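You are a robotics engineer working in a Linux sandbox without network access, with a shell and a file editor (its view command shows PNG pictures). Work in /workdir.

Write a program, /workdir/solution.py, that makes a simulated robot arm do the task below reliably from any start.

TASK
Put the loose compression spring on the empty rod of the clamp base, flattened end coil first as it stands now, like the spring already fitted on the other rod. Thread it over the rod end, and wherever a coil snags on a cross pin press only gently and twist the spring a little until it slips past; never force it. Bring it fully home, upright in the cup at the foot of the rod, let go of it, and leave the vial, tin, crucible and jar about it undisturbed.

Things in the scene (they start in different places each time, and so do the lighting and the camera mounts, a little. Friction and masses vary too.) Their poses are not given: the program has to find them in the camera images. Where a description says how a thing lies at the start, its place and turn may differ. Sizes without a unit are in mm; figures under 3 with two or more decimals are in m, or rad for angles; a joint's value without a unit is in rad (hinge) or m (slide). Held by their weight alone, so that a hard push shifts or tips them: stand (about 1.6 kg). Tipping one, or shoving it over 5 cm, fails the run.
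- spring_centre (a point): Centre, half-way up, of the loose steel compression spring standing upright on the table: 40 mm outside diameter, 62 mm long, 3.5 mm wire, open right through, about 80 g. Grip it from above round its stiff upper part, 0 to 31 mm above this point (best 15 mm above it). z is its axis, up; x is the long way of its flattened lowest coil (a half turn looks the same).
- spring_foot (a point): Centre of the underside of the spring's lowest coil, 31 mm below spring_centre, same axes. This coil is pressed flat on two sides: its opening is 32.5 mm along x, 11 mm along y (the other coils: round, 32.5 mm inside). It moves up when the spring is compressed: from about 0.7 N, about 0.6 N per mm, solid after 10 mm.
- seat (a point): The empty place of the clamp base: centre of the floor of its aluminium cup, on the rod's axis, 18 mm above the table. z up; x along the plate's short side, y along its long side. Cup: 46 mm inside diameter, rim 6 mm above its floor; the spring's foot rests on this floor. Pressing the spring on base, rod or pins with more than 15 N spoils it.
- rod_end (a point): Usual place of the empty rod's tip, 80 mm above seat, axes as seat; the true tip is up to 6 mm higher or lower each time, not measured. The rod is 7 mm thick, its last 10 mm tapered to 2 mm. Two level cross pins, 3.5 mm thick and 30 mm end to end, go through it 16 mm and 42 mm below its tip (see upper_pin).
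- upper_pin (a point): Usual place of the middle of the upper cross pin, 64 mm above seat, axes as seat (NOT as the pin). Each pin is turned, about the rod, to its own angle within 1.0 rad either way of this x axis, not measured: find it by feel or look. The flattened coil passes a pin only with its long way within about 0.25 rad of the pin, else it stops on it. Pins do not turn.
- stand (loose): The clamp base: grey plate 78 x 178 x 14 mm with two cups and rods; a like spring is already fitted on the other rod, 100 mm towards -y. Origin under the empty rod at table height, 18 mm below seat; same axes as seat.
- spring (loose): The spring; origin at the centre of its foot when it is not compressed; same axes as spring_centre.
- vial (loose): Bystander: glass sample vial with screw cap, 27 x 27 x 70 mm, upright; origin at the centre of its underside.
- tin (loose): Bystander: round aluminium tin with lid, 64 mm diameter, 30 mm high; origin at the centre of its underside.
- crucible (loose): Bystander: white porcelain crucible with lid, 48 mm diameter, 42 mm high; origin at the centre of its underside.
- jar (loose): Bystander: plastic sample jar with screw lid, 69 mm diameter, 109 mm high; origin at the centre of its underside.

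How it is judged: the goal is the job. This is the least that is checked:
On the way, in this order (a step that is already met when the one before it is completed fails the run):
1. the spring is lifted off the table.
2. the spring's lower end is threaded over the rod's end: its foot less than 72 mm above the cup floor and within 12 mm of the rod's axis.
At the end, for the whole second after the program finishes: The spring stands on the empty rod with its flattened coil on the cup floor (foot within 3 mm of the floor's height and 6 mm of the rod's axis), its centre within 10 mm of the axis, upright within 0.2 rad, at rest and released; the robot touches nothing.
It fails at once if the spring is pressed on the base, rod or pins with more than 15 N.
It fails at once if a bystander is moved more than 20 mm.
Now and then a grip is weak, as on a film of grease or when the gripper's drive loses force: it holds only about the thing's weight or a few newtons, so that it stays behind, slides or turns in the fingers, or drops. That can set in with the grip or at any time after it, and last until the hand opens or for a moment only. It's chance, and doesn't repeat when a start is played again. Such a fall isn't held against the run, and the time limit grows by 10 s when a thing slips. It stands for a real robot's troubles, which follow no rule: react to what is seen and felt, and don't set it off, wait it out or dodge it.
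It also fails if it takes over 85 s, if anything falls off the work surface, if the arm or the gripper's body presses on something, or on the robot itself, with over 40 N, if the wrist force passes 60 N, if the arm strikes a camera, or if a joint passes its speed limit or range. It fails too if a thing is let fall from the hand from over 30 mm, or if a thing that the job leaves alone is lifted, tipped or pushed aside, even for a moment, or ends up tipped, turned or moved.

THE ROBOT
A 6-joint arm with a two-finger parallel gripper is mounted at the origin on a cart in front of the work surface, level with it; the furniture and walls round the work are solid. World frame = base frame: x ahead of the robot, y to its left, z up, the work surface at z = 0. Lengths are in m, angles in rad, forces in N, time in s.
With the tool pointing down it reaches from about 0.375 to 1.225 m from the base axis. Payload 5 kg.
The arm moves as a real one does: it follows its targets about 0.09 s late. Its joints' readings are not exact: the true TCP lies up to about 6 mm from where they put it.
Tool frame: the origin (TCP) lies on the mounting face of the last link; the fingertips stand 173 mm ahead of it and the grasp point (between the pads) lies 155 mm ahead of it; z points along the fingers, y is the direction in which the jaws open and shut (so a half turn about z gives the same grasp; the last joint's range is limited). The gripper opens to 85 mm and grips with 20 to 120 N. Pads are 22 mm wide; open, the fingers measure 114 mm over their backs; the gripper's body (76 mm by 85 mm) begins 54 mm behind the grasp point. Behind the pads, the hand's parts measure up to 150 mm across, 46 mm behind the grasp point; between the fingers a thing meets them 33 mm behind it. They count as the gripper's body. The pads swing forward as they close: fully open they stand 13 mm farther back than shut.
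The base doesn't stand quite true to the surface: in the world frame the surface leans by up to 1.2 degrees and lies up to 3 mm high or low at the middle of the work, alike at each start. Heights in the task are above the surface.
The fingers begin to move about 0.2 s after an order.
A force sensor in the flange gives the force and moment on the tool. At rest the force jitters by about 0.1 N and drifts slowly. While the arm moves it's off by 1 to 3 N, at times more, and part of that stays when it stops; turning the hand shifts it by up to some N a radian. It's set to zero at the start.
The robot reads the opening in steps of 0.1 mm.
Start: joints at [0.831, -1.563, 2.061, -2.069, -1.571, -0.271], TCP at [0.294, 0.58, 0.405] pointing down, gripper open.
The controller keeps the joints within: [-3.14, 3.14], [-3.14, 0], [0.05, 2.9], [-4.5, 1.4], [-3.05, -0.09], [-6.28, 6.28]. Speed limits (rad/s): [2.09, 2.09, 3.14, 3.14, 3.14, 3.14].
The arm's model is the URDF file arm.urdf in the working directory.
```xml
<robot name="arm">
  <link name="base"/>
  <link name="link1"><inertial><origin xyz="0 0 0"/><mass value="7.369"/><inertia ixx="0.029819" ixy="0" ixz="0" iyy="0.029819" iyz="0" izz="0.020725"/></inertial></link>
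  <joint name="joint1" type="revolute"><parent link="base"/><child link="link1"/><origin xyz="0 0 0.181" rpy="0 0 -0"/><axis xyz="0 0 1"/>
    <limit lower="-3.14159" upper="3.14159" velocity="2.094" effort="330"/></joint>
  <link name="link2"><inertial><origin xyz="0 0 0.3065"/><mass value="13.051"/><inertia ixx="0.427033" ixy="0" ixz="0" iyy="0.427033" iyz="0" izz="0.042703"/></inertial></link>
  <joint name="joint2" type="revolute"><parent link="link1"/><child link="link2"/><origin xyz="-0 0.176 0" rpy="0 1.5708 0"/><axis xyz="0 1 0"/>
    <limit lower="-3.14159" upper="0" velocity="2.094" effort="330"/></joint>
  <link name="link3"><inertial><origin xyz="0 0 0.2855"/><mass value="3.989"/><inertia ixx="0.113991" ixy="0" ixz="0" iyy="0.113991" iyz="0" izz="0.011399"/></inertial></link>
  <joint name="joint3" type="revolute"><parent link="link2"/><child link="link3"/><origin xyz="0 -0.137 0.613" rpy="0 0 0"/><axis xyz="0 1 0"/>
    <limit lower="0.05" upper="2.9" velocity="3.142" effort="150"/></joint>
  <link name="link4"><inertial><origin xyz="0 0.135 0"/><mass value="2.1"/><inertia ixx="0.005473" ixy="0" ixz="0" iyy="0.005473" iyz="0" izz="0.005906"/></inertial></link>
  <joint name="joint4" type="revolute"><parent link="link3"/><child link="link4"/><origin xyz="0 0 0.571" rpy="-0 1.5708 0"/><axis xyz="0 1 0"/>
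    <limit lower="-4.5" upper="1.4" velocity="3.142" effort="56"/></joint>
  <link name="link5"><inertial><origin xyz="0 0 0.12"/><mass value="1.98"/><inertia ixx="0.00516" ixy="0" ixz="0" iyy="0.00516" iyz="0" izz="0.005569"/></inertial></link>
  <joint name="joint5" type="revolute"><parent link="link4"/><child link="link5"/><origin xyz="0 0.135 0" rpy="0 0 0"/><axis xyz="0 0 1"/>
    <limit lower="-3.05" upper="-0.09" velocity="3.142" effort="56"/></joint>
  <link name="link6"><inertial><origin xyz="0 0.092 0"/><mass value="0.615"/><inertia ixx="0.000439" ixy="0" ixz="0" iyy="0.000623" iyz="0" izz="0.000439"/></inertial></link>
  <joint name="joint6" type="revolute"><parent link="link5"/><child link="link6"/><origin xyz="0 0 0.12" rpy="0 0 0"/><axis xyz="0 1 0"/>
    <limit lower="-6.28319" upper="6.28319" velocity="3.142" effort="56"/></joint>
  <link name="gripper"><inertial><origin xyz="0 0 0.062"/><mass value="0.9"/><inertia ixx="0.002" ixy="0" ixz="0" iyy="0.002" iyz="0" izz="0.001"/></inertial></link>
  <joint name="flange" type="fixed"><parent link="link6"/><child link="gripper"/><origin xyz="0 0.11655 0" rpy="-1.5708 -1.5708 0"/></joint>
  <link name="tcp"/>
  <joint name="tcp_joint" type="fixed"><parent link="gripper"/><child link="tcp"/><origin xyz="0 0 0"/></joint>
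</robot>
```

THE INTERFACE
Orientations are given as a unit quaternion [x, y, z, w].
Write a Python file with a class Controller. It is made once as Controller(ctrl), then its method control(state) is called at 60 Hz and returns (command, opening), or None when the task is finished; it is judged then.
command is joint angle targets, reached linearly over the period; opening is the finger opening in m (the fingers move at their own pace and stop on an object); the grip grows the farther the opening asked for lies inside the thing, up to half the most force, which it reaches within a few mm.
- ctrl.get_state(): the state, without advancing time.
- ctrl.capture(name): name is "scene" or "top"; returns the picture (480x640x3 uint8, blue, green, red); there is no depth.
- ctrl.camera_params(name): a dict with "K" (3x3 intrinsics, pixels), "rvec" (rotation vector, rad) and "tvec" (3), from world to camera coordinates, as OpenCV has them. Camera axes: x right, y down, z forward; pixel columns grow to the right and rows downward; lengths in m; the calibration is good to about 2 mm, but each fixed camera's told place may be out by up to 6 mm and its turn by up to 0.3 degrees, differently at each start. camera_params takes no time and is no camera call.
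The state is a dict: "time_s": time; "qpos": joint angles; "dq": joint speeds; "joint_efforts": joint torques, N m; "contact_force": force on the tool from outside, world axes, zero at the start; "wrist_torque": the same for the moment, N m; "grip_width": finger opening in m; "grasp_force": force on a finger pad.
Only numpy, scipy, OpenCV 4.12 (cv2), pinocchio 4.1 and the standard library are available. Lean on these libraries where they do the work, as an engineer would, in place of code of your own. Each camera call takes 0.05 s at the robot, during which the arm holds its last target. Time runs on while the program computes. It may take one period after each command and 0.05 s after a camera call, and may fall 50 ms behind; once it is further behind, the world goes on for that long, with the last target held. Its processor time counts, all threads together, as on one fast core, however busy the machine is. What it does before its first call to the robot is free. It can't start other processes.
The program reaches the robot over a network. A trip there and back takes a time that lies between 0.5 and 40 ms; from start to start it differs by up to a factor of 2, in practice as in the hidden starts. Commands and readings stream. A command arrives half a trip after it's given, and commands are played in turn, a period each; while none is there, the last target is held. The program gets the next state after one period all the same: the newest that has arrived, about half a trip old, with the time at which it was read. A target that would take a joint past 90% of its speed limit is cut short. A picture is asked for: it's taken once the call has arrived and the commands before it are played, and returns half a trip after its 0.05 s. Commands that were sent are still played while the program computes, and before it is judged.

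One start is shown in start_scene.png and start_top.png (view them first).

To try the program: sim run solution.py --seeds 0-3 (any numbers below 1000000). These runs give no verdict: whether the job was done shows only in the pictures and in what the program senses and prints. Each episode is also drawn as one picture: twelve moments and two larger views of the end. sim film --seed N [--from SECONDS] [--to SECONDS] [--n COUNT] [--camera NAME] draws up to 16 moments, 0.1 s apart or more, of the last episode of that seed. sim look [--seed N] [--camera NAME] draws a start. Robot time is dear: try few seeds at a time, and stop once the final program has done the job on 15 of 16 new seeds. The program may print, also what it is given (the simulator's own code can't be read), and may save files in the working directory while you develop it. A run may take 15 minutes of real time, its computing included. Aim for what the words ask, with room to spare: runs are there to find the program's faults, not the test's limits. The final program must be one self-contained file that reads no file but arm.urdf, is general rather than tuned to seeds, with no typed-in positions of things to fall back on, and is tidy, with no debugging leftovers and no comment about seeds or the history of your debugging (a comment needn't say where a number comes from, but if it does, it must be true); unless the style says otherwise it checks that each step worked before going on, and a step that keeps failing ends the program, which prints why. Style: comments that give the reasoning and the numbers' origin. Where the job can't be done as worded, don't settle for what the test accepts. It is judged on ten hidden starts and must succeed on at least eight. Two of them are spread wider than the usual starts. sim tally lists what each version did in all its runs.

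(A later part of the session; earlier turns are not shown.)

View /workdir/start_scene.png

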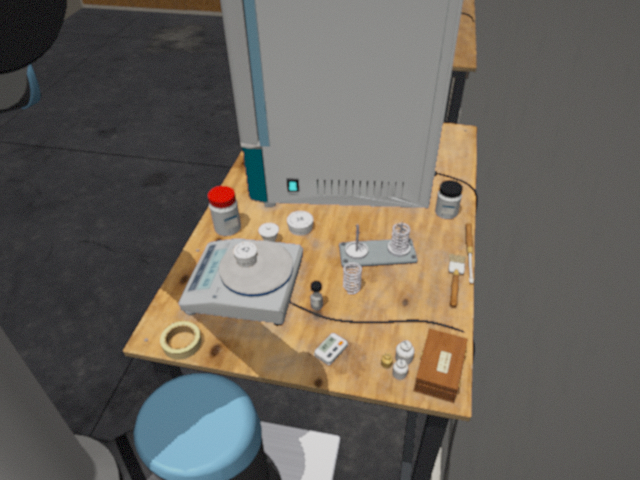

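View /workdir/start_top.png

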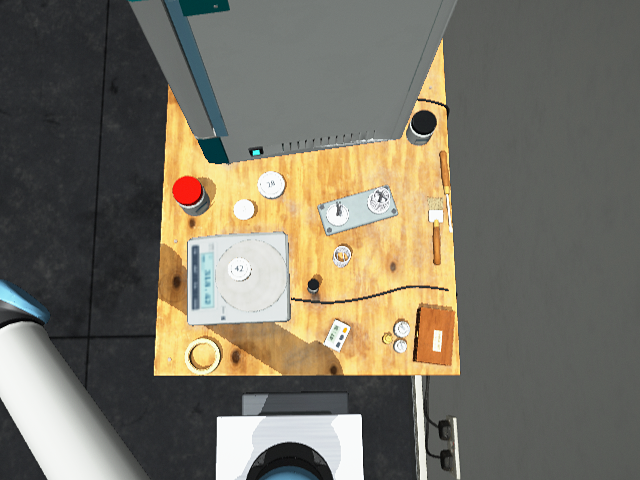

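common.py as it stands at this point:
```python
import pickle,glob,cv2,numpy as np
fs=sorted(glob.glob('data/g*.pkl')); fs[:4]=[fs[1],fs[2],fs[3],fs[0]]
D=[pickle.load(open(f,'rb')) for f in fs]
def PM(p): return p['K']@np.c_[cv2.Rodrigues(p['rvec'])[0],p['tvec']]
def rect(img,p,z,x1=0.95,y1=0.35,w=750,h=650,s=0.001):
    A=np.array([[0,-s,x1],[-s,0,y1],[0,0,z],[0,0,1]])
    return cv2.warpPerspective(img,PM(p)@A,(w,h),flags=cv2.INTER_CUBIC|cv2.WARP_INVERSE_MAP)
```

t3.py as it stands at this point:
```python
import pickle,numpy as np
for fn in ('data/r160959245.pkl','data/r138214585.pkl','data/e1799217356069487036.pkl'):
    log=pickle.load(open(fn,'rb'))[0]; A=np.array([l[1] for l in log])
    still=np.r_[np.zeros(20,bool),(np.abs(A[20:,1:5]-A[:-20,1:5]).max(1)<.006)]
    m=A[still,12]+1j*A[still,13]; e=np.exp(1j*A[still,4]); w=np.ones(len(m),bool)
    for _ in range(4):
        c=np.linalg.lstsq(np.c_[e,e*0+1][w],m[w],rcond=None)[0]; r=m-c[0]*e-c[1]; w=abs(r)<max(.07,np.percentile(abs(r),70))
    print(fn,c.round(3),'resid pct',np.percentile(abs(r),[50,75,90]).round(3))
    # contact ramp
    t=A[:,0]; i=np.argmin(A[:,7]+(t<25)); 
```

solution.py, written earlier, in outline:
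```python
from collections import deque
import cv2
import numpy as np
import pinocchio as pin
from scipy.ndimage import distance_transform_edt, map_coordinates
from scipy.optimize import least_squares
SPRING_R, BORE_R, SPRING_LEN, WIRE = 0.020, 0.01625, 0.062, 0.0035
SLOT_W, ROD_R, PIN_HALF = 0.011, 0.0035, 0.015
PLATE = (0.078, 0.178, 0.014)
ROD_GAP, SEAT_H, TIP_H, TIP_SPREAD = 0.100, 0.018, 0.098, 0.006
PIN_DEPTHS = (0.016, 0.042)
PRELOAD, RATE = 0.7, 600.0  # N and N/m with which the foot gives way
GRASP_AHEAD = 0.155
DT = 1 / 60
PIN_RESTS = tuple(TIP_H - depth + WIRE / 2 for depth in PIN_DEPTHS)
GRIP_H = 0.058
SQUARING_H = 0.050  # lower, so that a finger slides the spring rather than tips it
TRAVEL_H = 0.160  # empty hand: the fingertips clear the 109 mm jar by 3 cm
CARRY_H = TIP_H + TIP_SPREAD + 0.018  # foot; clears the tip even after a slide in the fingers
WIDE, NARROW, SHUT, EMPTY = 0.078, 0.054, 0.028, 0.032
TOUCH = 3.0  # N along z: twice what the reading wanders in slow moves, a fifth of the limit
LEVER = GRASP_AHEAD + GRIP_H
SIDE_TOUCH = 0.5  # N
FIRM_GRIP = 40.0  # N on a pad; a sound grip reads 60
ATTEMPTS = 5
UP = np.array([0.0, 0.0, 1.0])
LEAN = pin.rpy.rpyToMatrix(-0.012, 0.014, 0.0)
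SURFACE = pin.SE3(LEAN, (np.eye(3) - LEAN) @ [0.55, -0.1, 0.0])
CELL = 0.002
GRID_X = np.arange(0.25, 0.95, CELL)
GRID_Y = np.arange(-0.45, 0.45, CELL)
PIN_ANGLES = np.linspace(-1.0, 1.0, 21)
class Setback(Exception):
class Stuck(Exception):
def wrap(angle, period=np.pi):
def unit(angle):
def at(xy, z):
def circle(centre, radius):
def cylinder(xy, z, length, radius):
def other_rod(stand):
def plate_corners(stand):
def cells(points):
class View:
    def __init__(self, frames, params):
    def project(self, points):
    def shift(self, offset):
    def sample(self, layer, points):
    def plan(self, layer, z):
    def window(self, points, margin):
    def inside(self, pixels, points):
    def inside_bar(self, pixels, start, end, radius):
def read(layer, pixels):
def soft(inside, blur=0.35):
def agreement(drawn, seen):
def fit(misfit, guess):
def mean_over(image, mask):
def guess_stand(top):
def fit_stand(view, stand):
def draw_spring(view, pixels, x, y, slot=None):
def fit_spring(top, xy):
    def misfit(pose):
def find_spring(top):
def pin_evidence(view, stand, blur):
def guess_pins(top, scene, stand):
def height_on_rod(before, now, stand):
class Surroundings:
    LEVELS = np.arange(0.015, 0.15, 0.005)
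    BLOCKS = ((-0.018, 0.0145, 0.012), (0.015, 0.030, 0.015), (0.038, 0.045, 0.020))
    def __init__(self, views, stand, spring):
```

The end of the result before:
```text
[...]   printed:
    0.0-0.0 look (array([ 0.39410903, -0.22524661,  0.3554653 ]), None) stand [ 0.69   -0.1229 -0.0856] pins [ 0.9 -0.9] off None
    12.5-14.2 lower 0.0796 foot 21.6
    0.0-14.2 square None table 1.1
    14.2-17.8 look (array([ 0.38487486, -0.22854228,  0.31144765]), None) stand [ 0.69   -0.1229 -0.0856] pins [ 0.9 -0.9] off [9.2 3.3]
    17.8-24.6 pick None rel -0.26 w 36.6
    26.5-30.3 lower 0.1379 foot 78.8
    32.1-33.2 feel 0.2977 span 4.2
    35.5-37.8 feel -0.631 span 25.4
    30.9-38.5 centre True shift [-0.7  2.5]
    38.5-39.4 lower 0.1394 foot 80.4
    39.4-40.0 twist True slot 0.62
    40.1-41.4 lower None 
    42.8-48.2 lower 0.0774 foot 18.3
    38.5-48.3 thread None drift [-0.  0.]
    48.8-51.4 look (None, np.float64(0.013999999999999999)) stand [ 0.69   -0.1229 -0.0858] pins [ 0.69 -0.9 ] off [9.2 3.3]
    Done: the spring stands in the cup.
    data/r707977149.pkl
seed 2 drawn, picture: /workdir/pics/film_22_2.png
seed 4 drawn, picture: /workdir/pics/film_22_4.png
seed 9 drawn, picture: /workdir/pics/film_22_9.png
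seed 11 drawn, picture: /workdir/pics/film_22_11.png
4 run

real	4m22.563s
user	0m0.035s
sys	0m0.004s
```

```bash
cd /workdir; python3 plot.py data/r738486764.pkl 23.5 45 z.png;python3 plot.py data/r731742659.pkl 27 46 z2.png; python3 plot.py data/r738486764.pkl 0 24 z3.png
```

View /workdir/z.png

View /workdir/z2.png

View /workdir/z3.png

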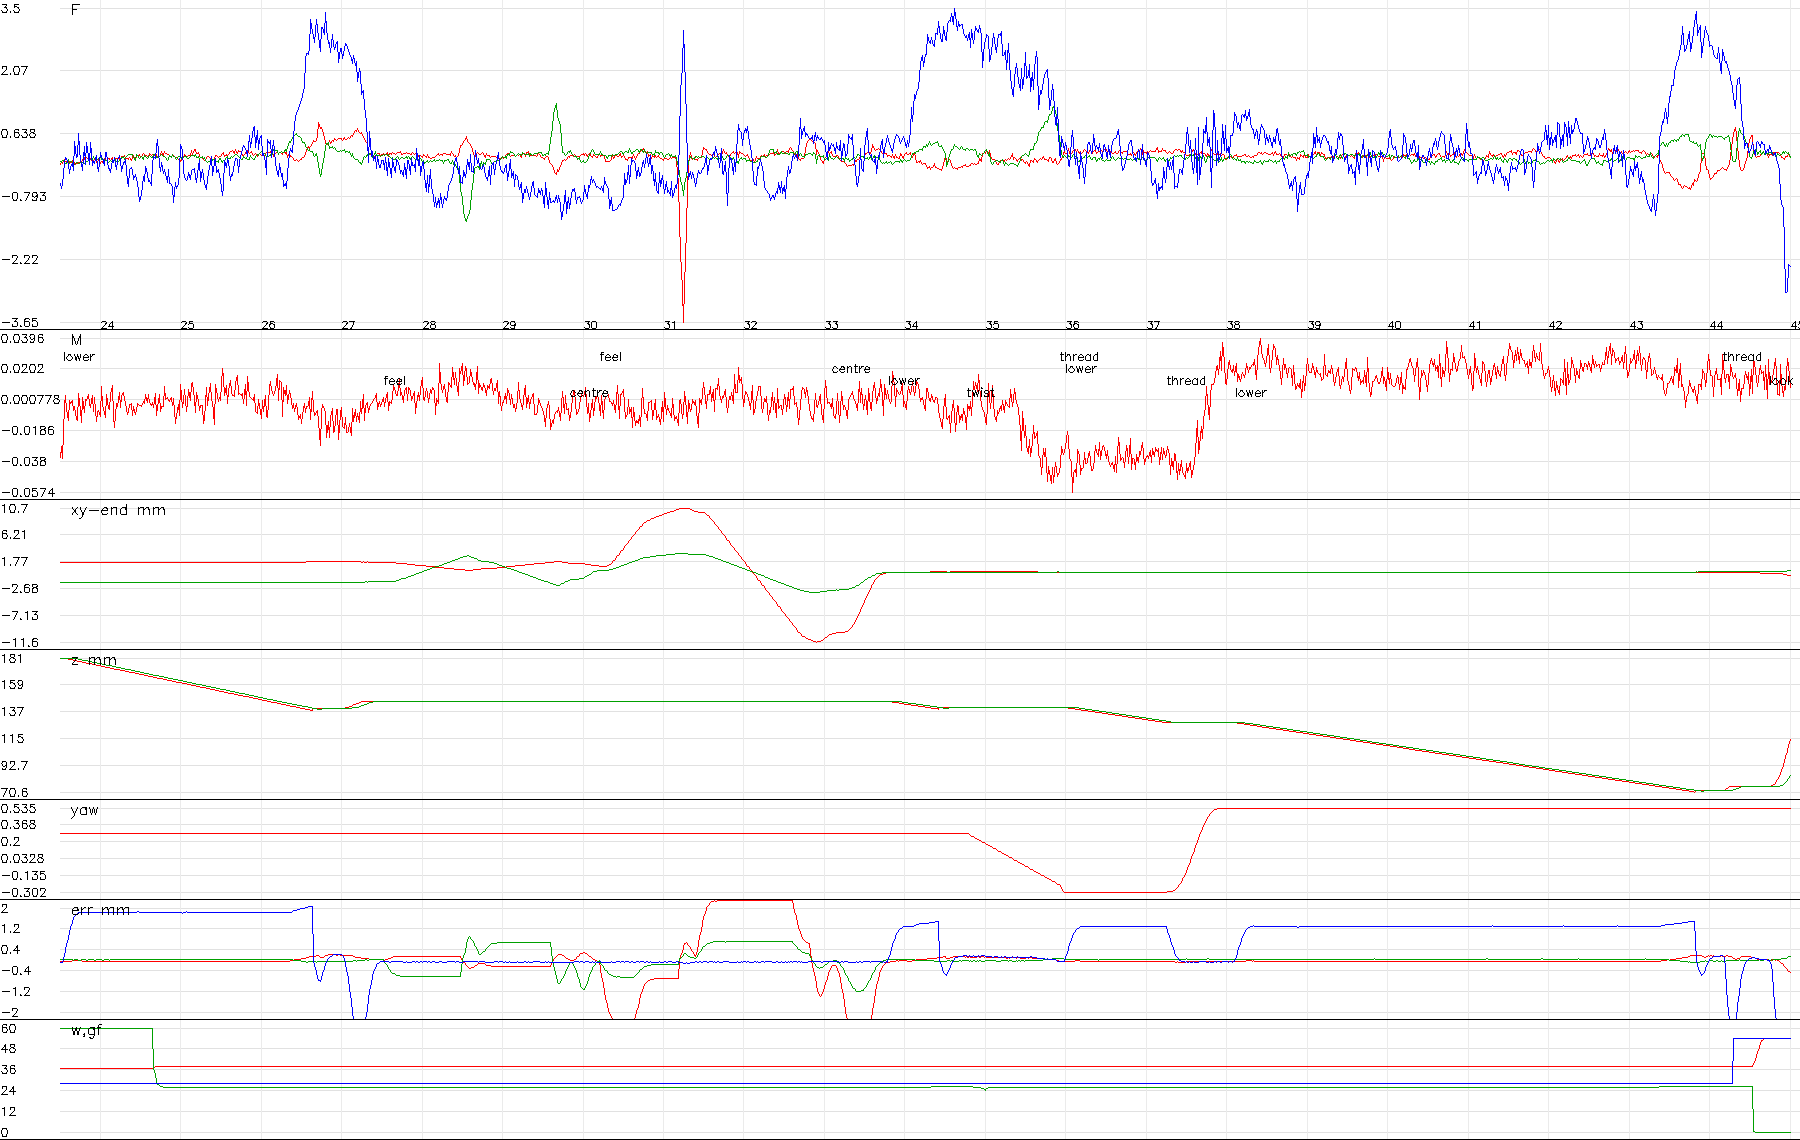

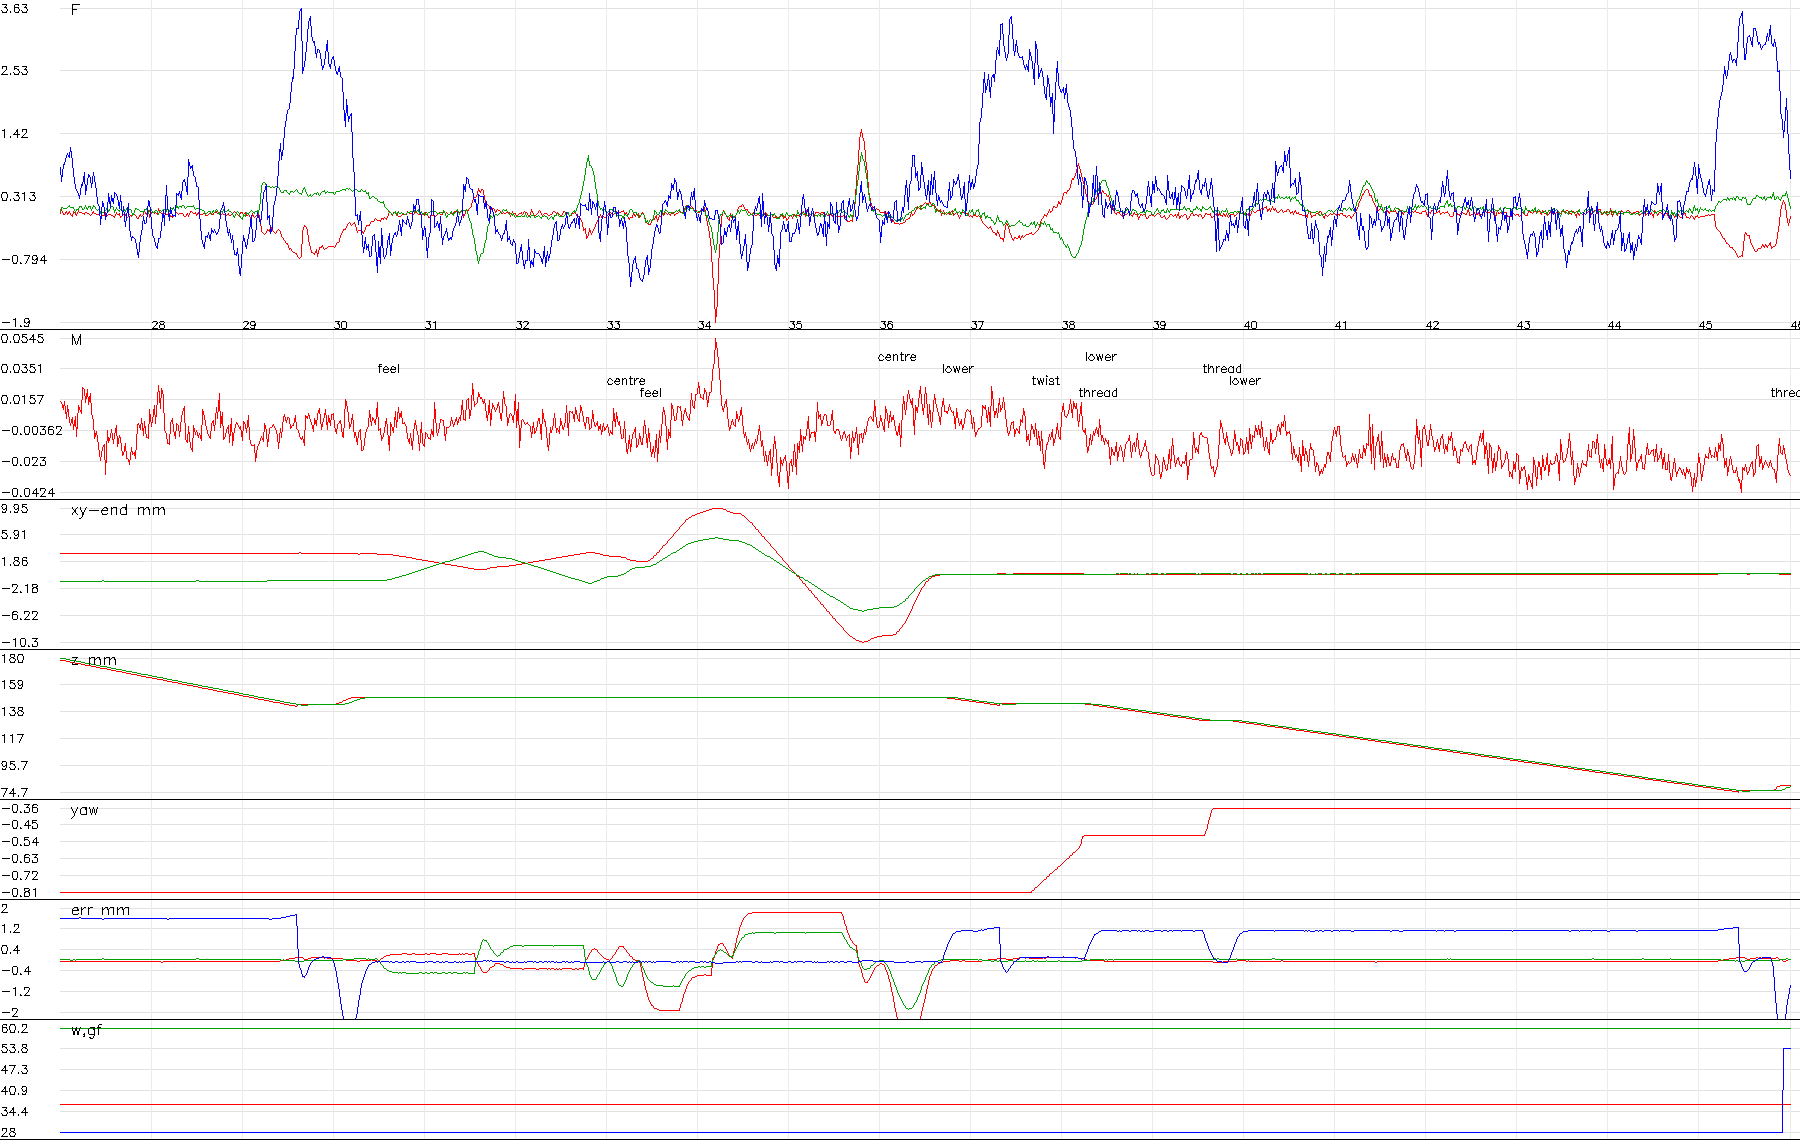

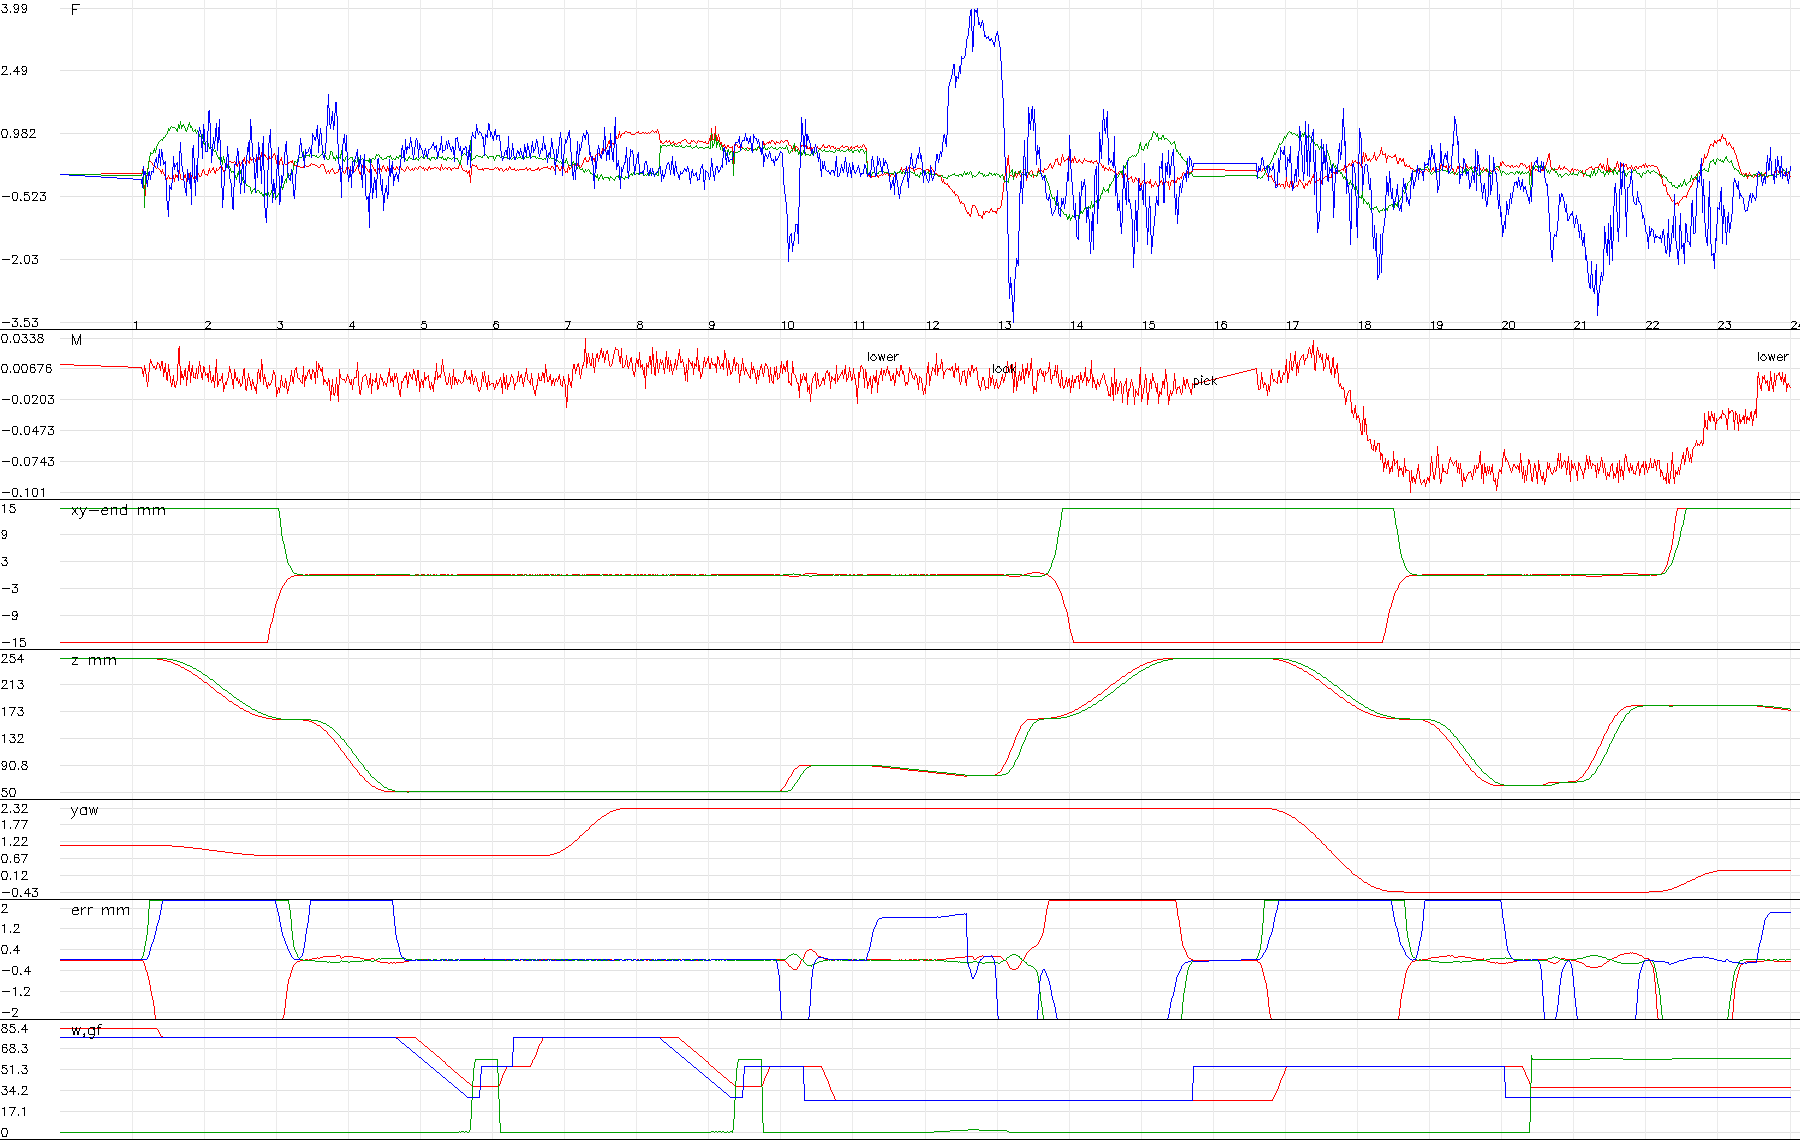

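```bash
cd /workdir; cat > t3.py <<'E'
import pickle,numpy as np
from solution import *
np.set_printoptions(suppress=True,precision=3,linewidth=160)
for fn,t0 in (('data/r738486764.pkl',31.2),('data/r731742659.pkl',34.2)):
    log,pics=pickle.load(open(fn,'rb')); A=np.array([l[1] for l in log]); i=np.searchsorted(A[:,0],t0)
    b=A[i-25:i-12].mean(0)
    for r in A[i-5:i+6]: print(r[0].round(2),r[5:8],r[4].round(2),(r-b)[9:15])
    top=View([pics[0][2]],pics[0][3]); s,_=fit_stand(top,guess_stand(top))
    g=top.plan(top.grey,0.015); P=[]
    for j in np.nonzero((GRID_Y>-.25)&(GRID_Y<.1))[0]:
        k=np.nonzero(g[:,j]<.5)[0].max(); P.append((GRID_Y[j],GRID_X[k]+.001))
    c=np.polyfit(*np.array(P).T,1); print('oven yaw',-np.arctan(c[0]),'dist',(np.polyval(c,s[1])-s[0])*np.cos(np.arctan(c[0])))
from common import D
for d in D:
    top=View(d['top'],d['top_p']); s,_=fit_stand(top,guess_stand(top))
    g=top.plan(top.grey,0.015); P=[]
    for j in np.nonzero((GRID_Y>-.25)&(GRID_Y<.1))[0]:
        k=np.nonzero(g[:,j]<.5)[0].max(); P.append((GRID_Y[j],GRID_X[k]+.001))
    c=np.polyfit(*np.array(P).T,1); print(s,'oven yaw %.3f x0 %.3f dist %.3f'%(-np.arctan(c[0]),c[1],(np.polyval(c,s[1])-s[0])*np.cos(np.arctan(c[0]))))
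E
python3 t3.py
```

```text
31.12 [ 0.706 -0.074  0.145] 0.29 [-0.25  -0.455 -0.64  -0.015  0.008  0.008]
31.13 [ 0.706 -0.074  0.145] 0.29 [ 0.061 -0.396 -0.513 -0.015  0.004 -0.006]
31.15 [ 0.706 -0.074  0.145] 0.29 [-0.145 -0.492 -0.367 -0.014  0.003 -0.004]
31.17 [ 0.706 -0.074  0.145] 0.29 [-0.448 -0.867 -0.46  -0.025  0.028 -0.003]
31.18 [ 0.706 -0.074  0.145] 0.29 [-2.006 -1.231 -0.055 -0.064  0.133 -0.009]
31.2 [ 0.706 -0.074  0.145] 0.29 [-4.394 -1.783  0.652 -0.099  0.314  0.007]
31.22 [ 0.706 -0.074  0.145] 0.29 [-6.843 -2.098  1.767 -0.132  0.47   0.007]
31.23 [ 0.706 -0.074  0.145] 0.29 [-9.482 -2.839  2.332 -0.162  0.642 -0.004]
31.25 [ 0.706 -0.074  0.145] 0.29 [-11.709  -3.526   3.155  -0.205   0.804  -0.001]
31.27 [ 0.706 -0.074  0.145] 0.29 [-10.083  -2.757   2.545  -0.154   0.634   0.012]
31.28 [ 0.706 -0.074  0.145] 0.29 [-5.151 -2.066  1.116 -0.112  0.349  0.001]
oven yaw 0.12386552304699405 dist 0.06253753842934304
34.12 [ 0.696 -0.082  0.149] -0.81 [-0.701 -0.104 -0.1   -0.02   0.051  0.002]
34.13 [ 0.696 -0.082  0.149] -0.81 [-0.98  -0.622 -0.273 -0.049  0.09   0.011]
34.15 [ 0.696 -0.082  0.149] -0.81 [-1.246 -0.8   -0.27  -0.07   0.155  0.011]
34.17 [ 0.696 -0.082  0.149] -0.81 [-1.766 -0.711 -0.299 -0.097  0.237  0.024]
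34.18 [ 0.696 -0.082  0.149] -0.81 [-2.303 -0.799 -0.302 -0.139  0.324  0.03 ]
34.2 [ 0.696 -0.082  0.149] -0.81 [-2.718 -0.763 -0.137 -0.158  0.422  0.045]
34.22 [ 0.696 -0.082  0.149] -0.81 [-2.145 -0.665 -0.139 -0.118  0.35   0.036]
34.23 [ 0.696 -0.082  0.149] -0.81 [-1.392 -0.306 -0.241 -0.048  0.21   0.031]
34.25 [ 0.696 -0.082  0.149] -0.81 [-0.865 -0.148 -0.423 -0.016  0.106  0.015]
34.27 [ 0.696 -0.082  0.149] -0.81 [-0.193 -0.1   -0.728 -0.016  0.028  0.004]
34.28 [ 0.696 -0.082  0.149] -0.81 [ 0.233  0.013 -0.692 -0.004  0.003 -0.001]
oven yaw 0.12213205129853252 dist 0.07383789465060335
[ 0.573 -0.161 -0.094] oven yaw 0.128 x0 0.754 dist 0.199
[ 0.636 -0.144  0.329] oven yaw 0.126 x0 0.746 dist 0.127
[ 0.671 -0.132 -0.057] oven yaw 0.123 x0 0.757 dist 0.101
[ 0.614 -0.098  0.165] oven yaw 0.131 x0 0.750 dist 0.147
[ 0.689 -0.081 -0.065] oven yaw 0.124 x0 0.742 dist 0.063
[ 0.63  -0.146  0.03 ] oven yaw 0.123 x0 0.747 dist 0.134
[ 0.684 -0.034  0.076] oven yaw 0.124 x0 0.752 dist 0.072
[ 0.569 -0.158  0.002] oven yaw 0.130 x0 0.753 dist 0.203
[ 0.578 -0.123  0.256] oven yaw 0.126 x0 0.749 dist 0.186
[ 0.695 -0.09   0.249] oven yaw 0.122 x0 0.758 dist 0.074
[ 0.699 -0.148 -0.035] oven yaw 0.121 x0 0.750 dist 0.069
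[ 0.69  -0.123 -0.086] oven yaw 0.128 x0 0.741 dist 0.066
```

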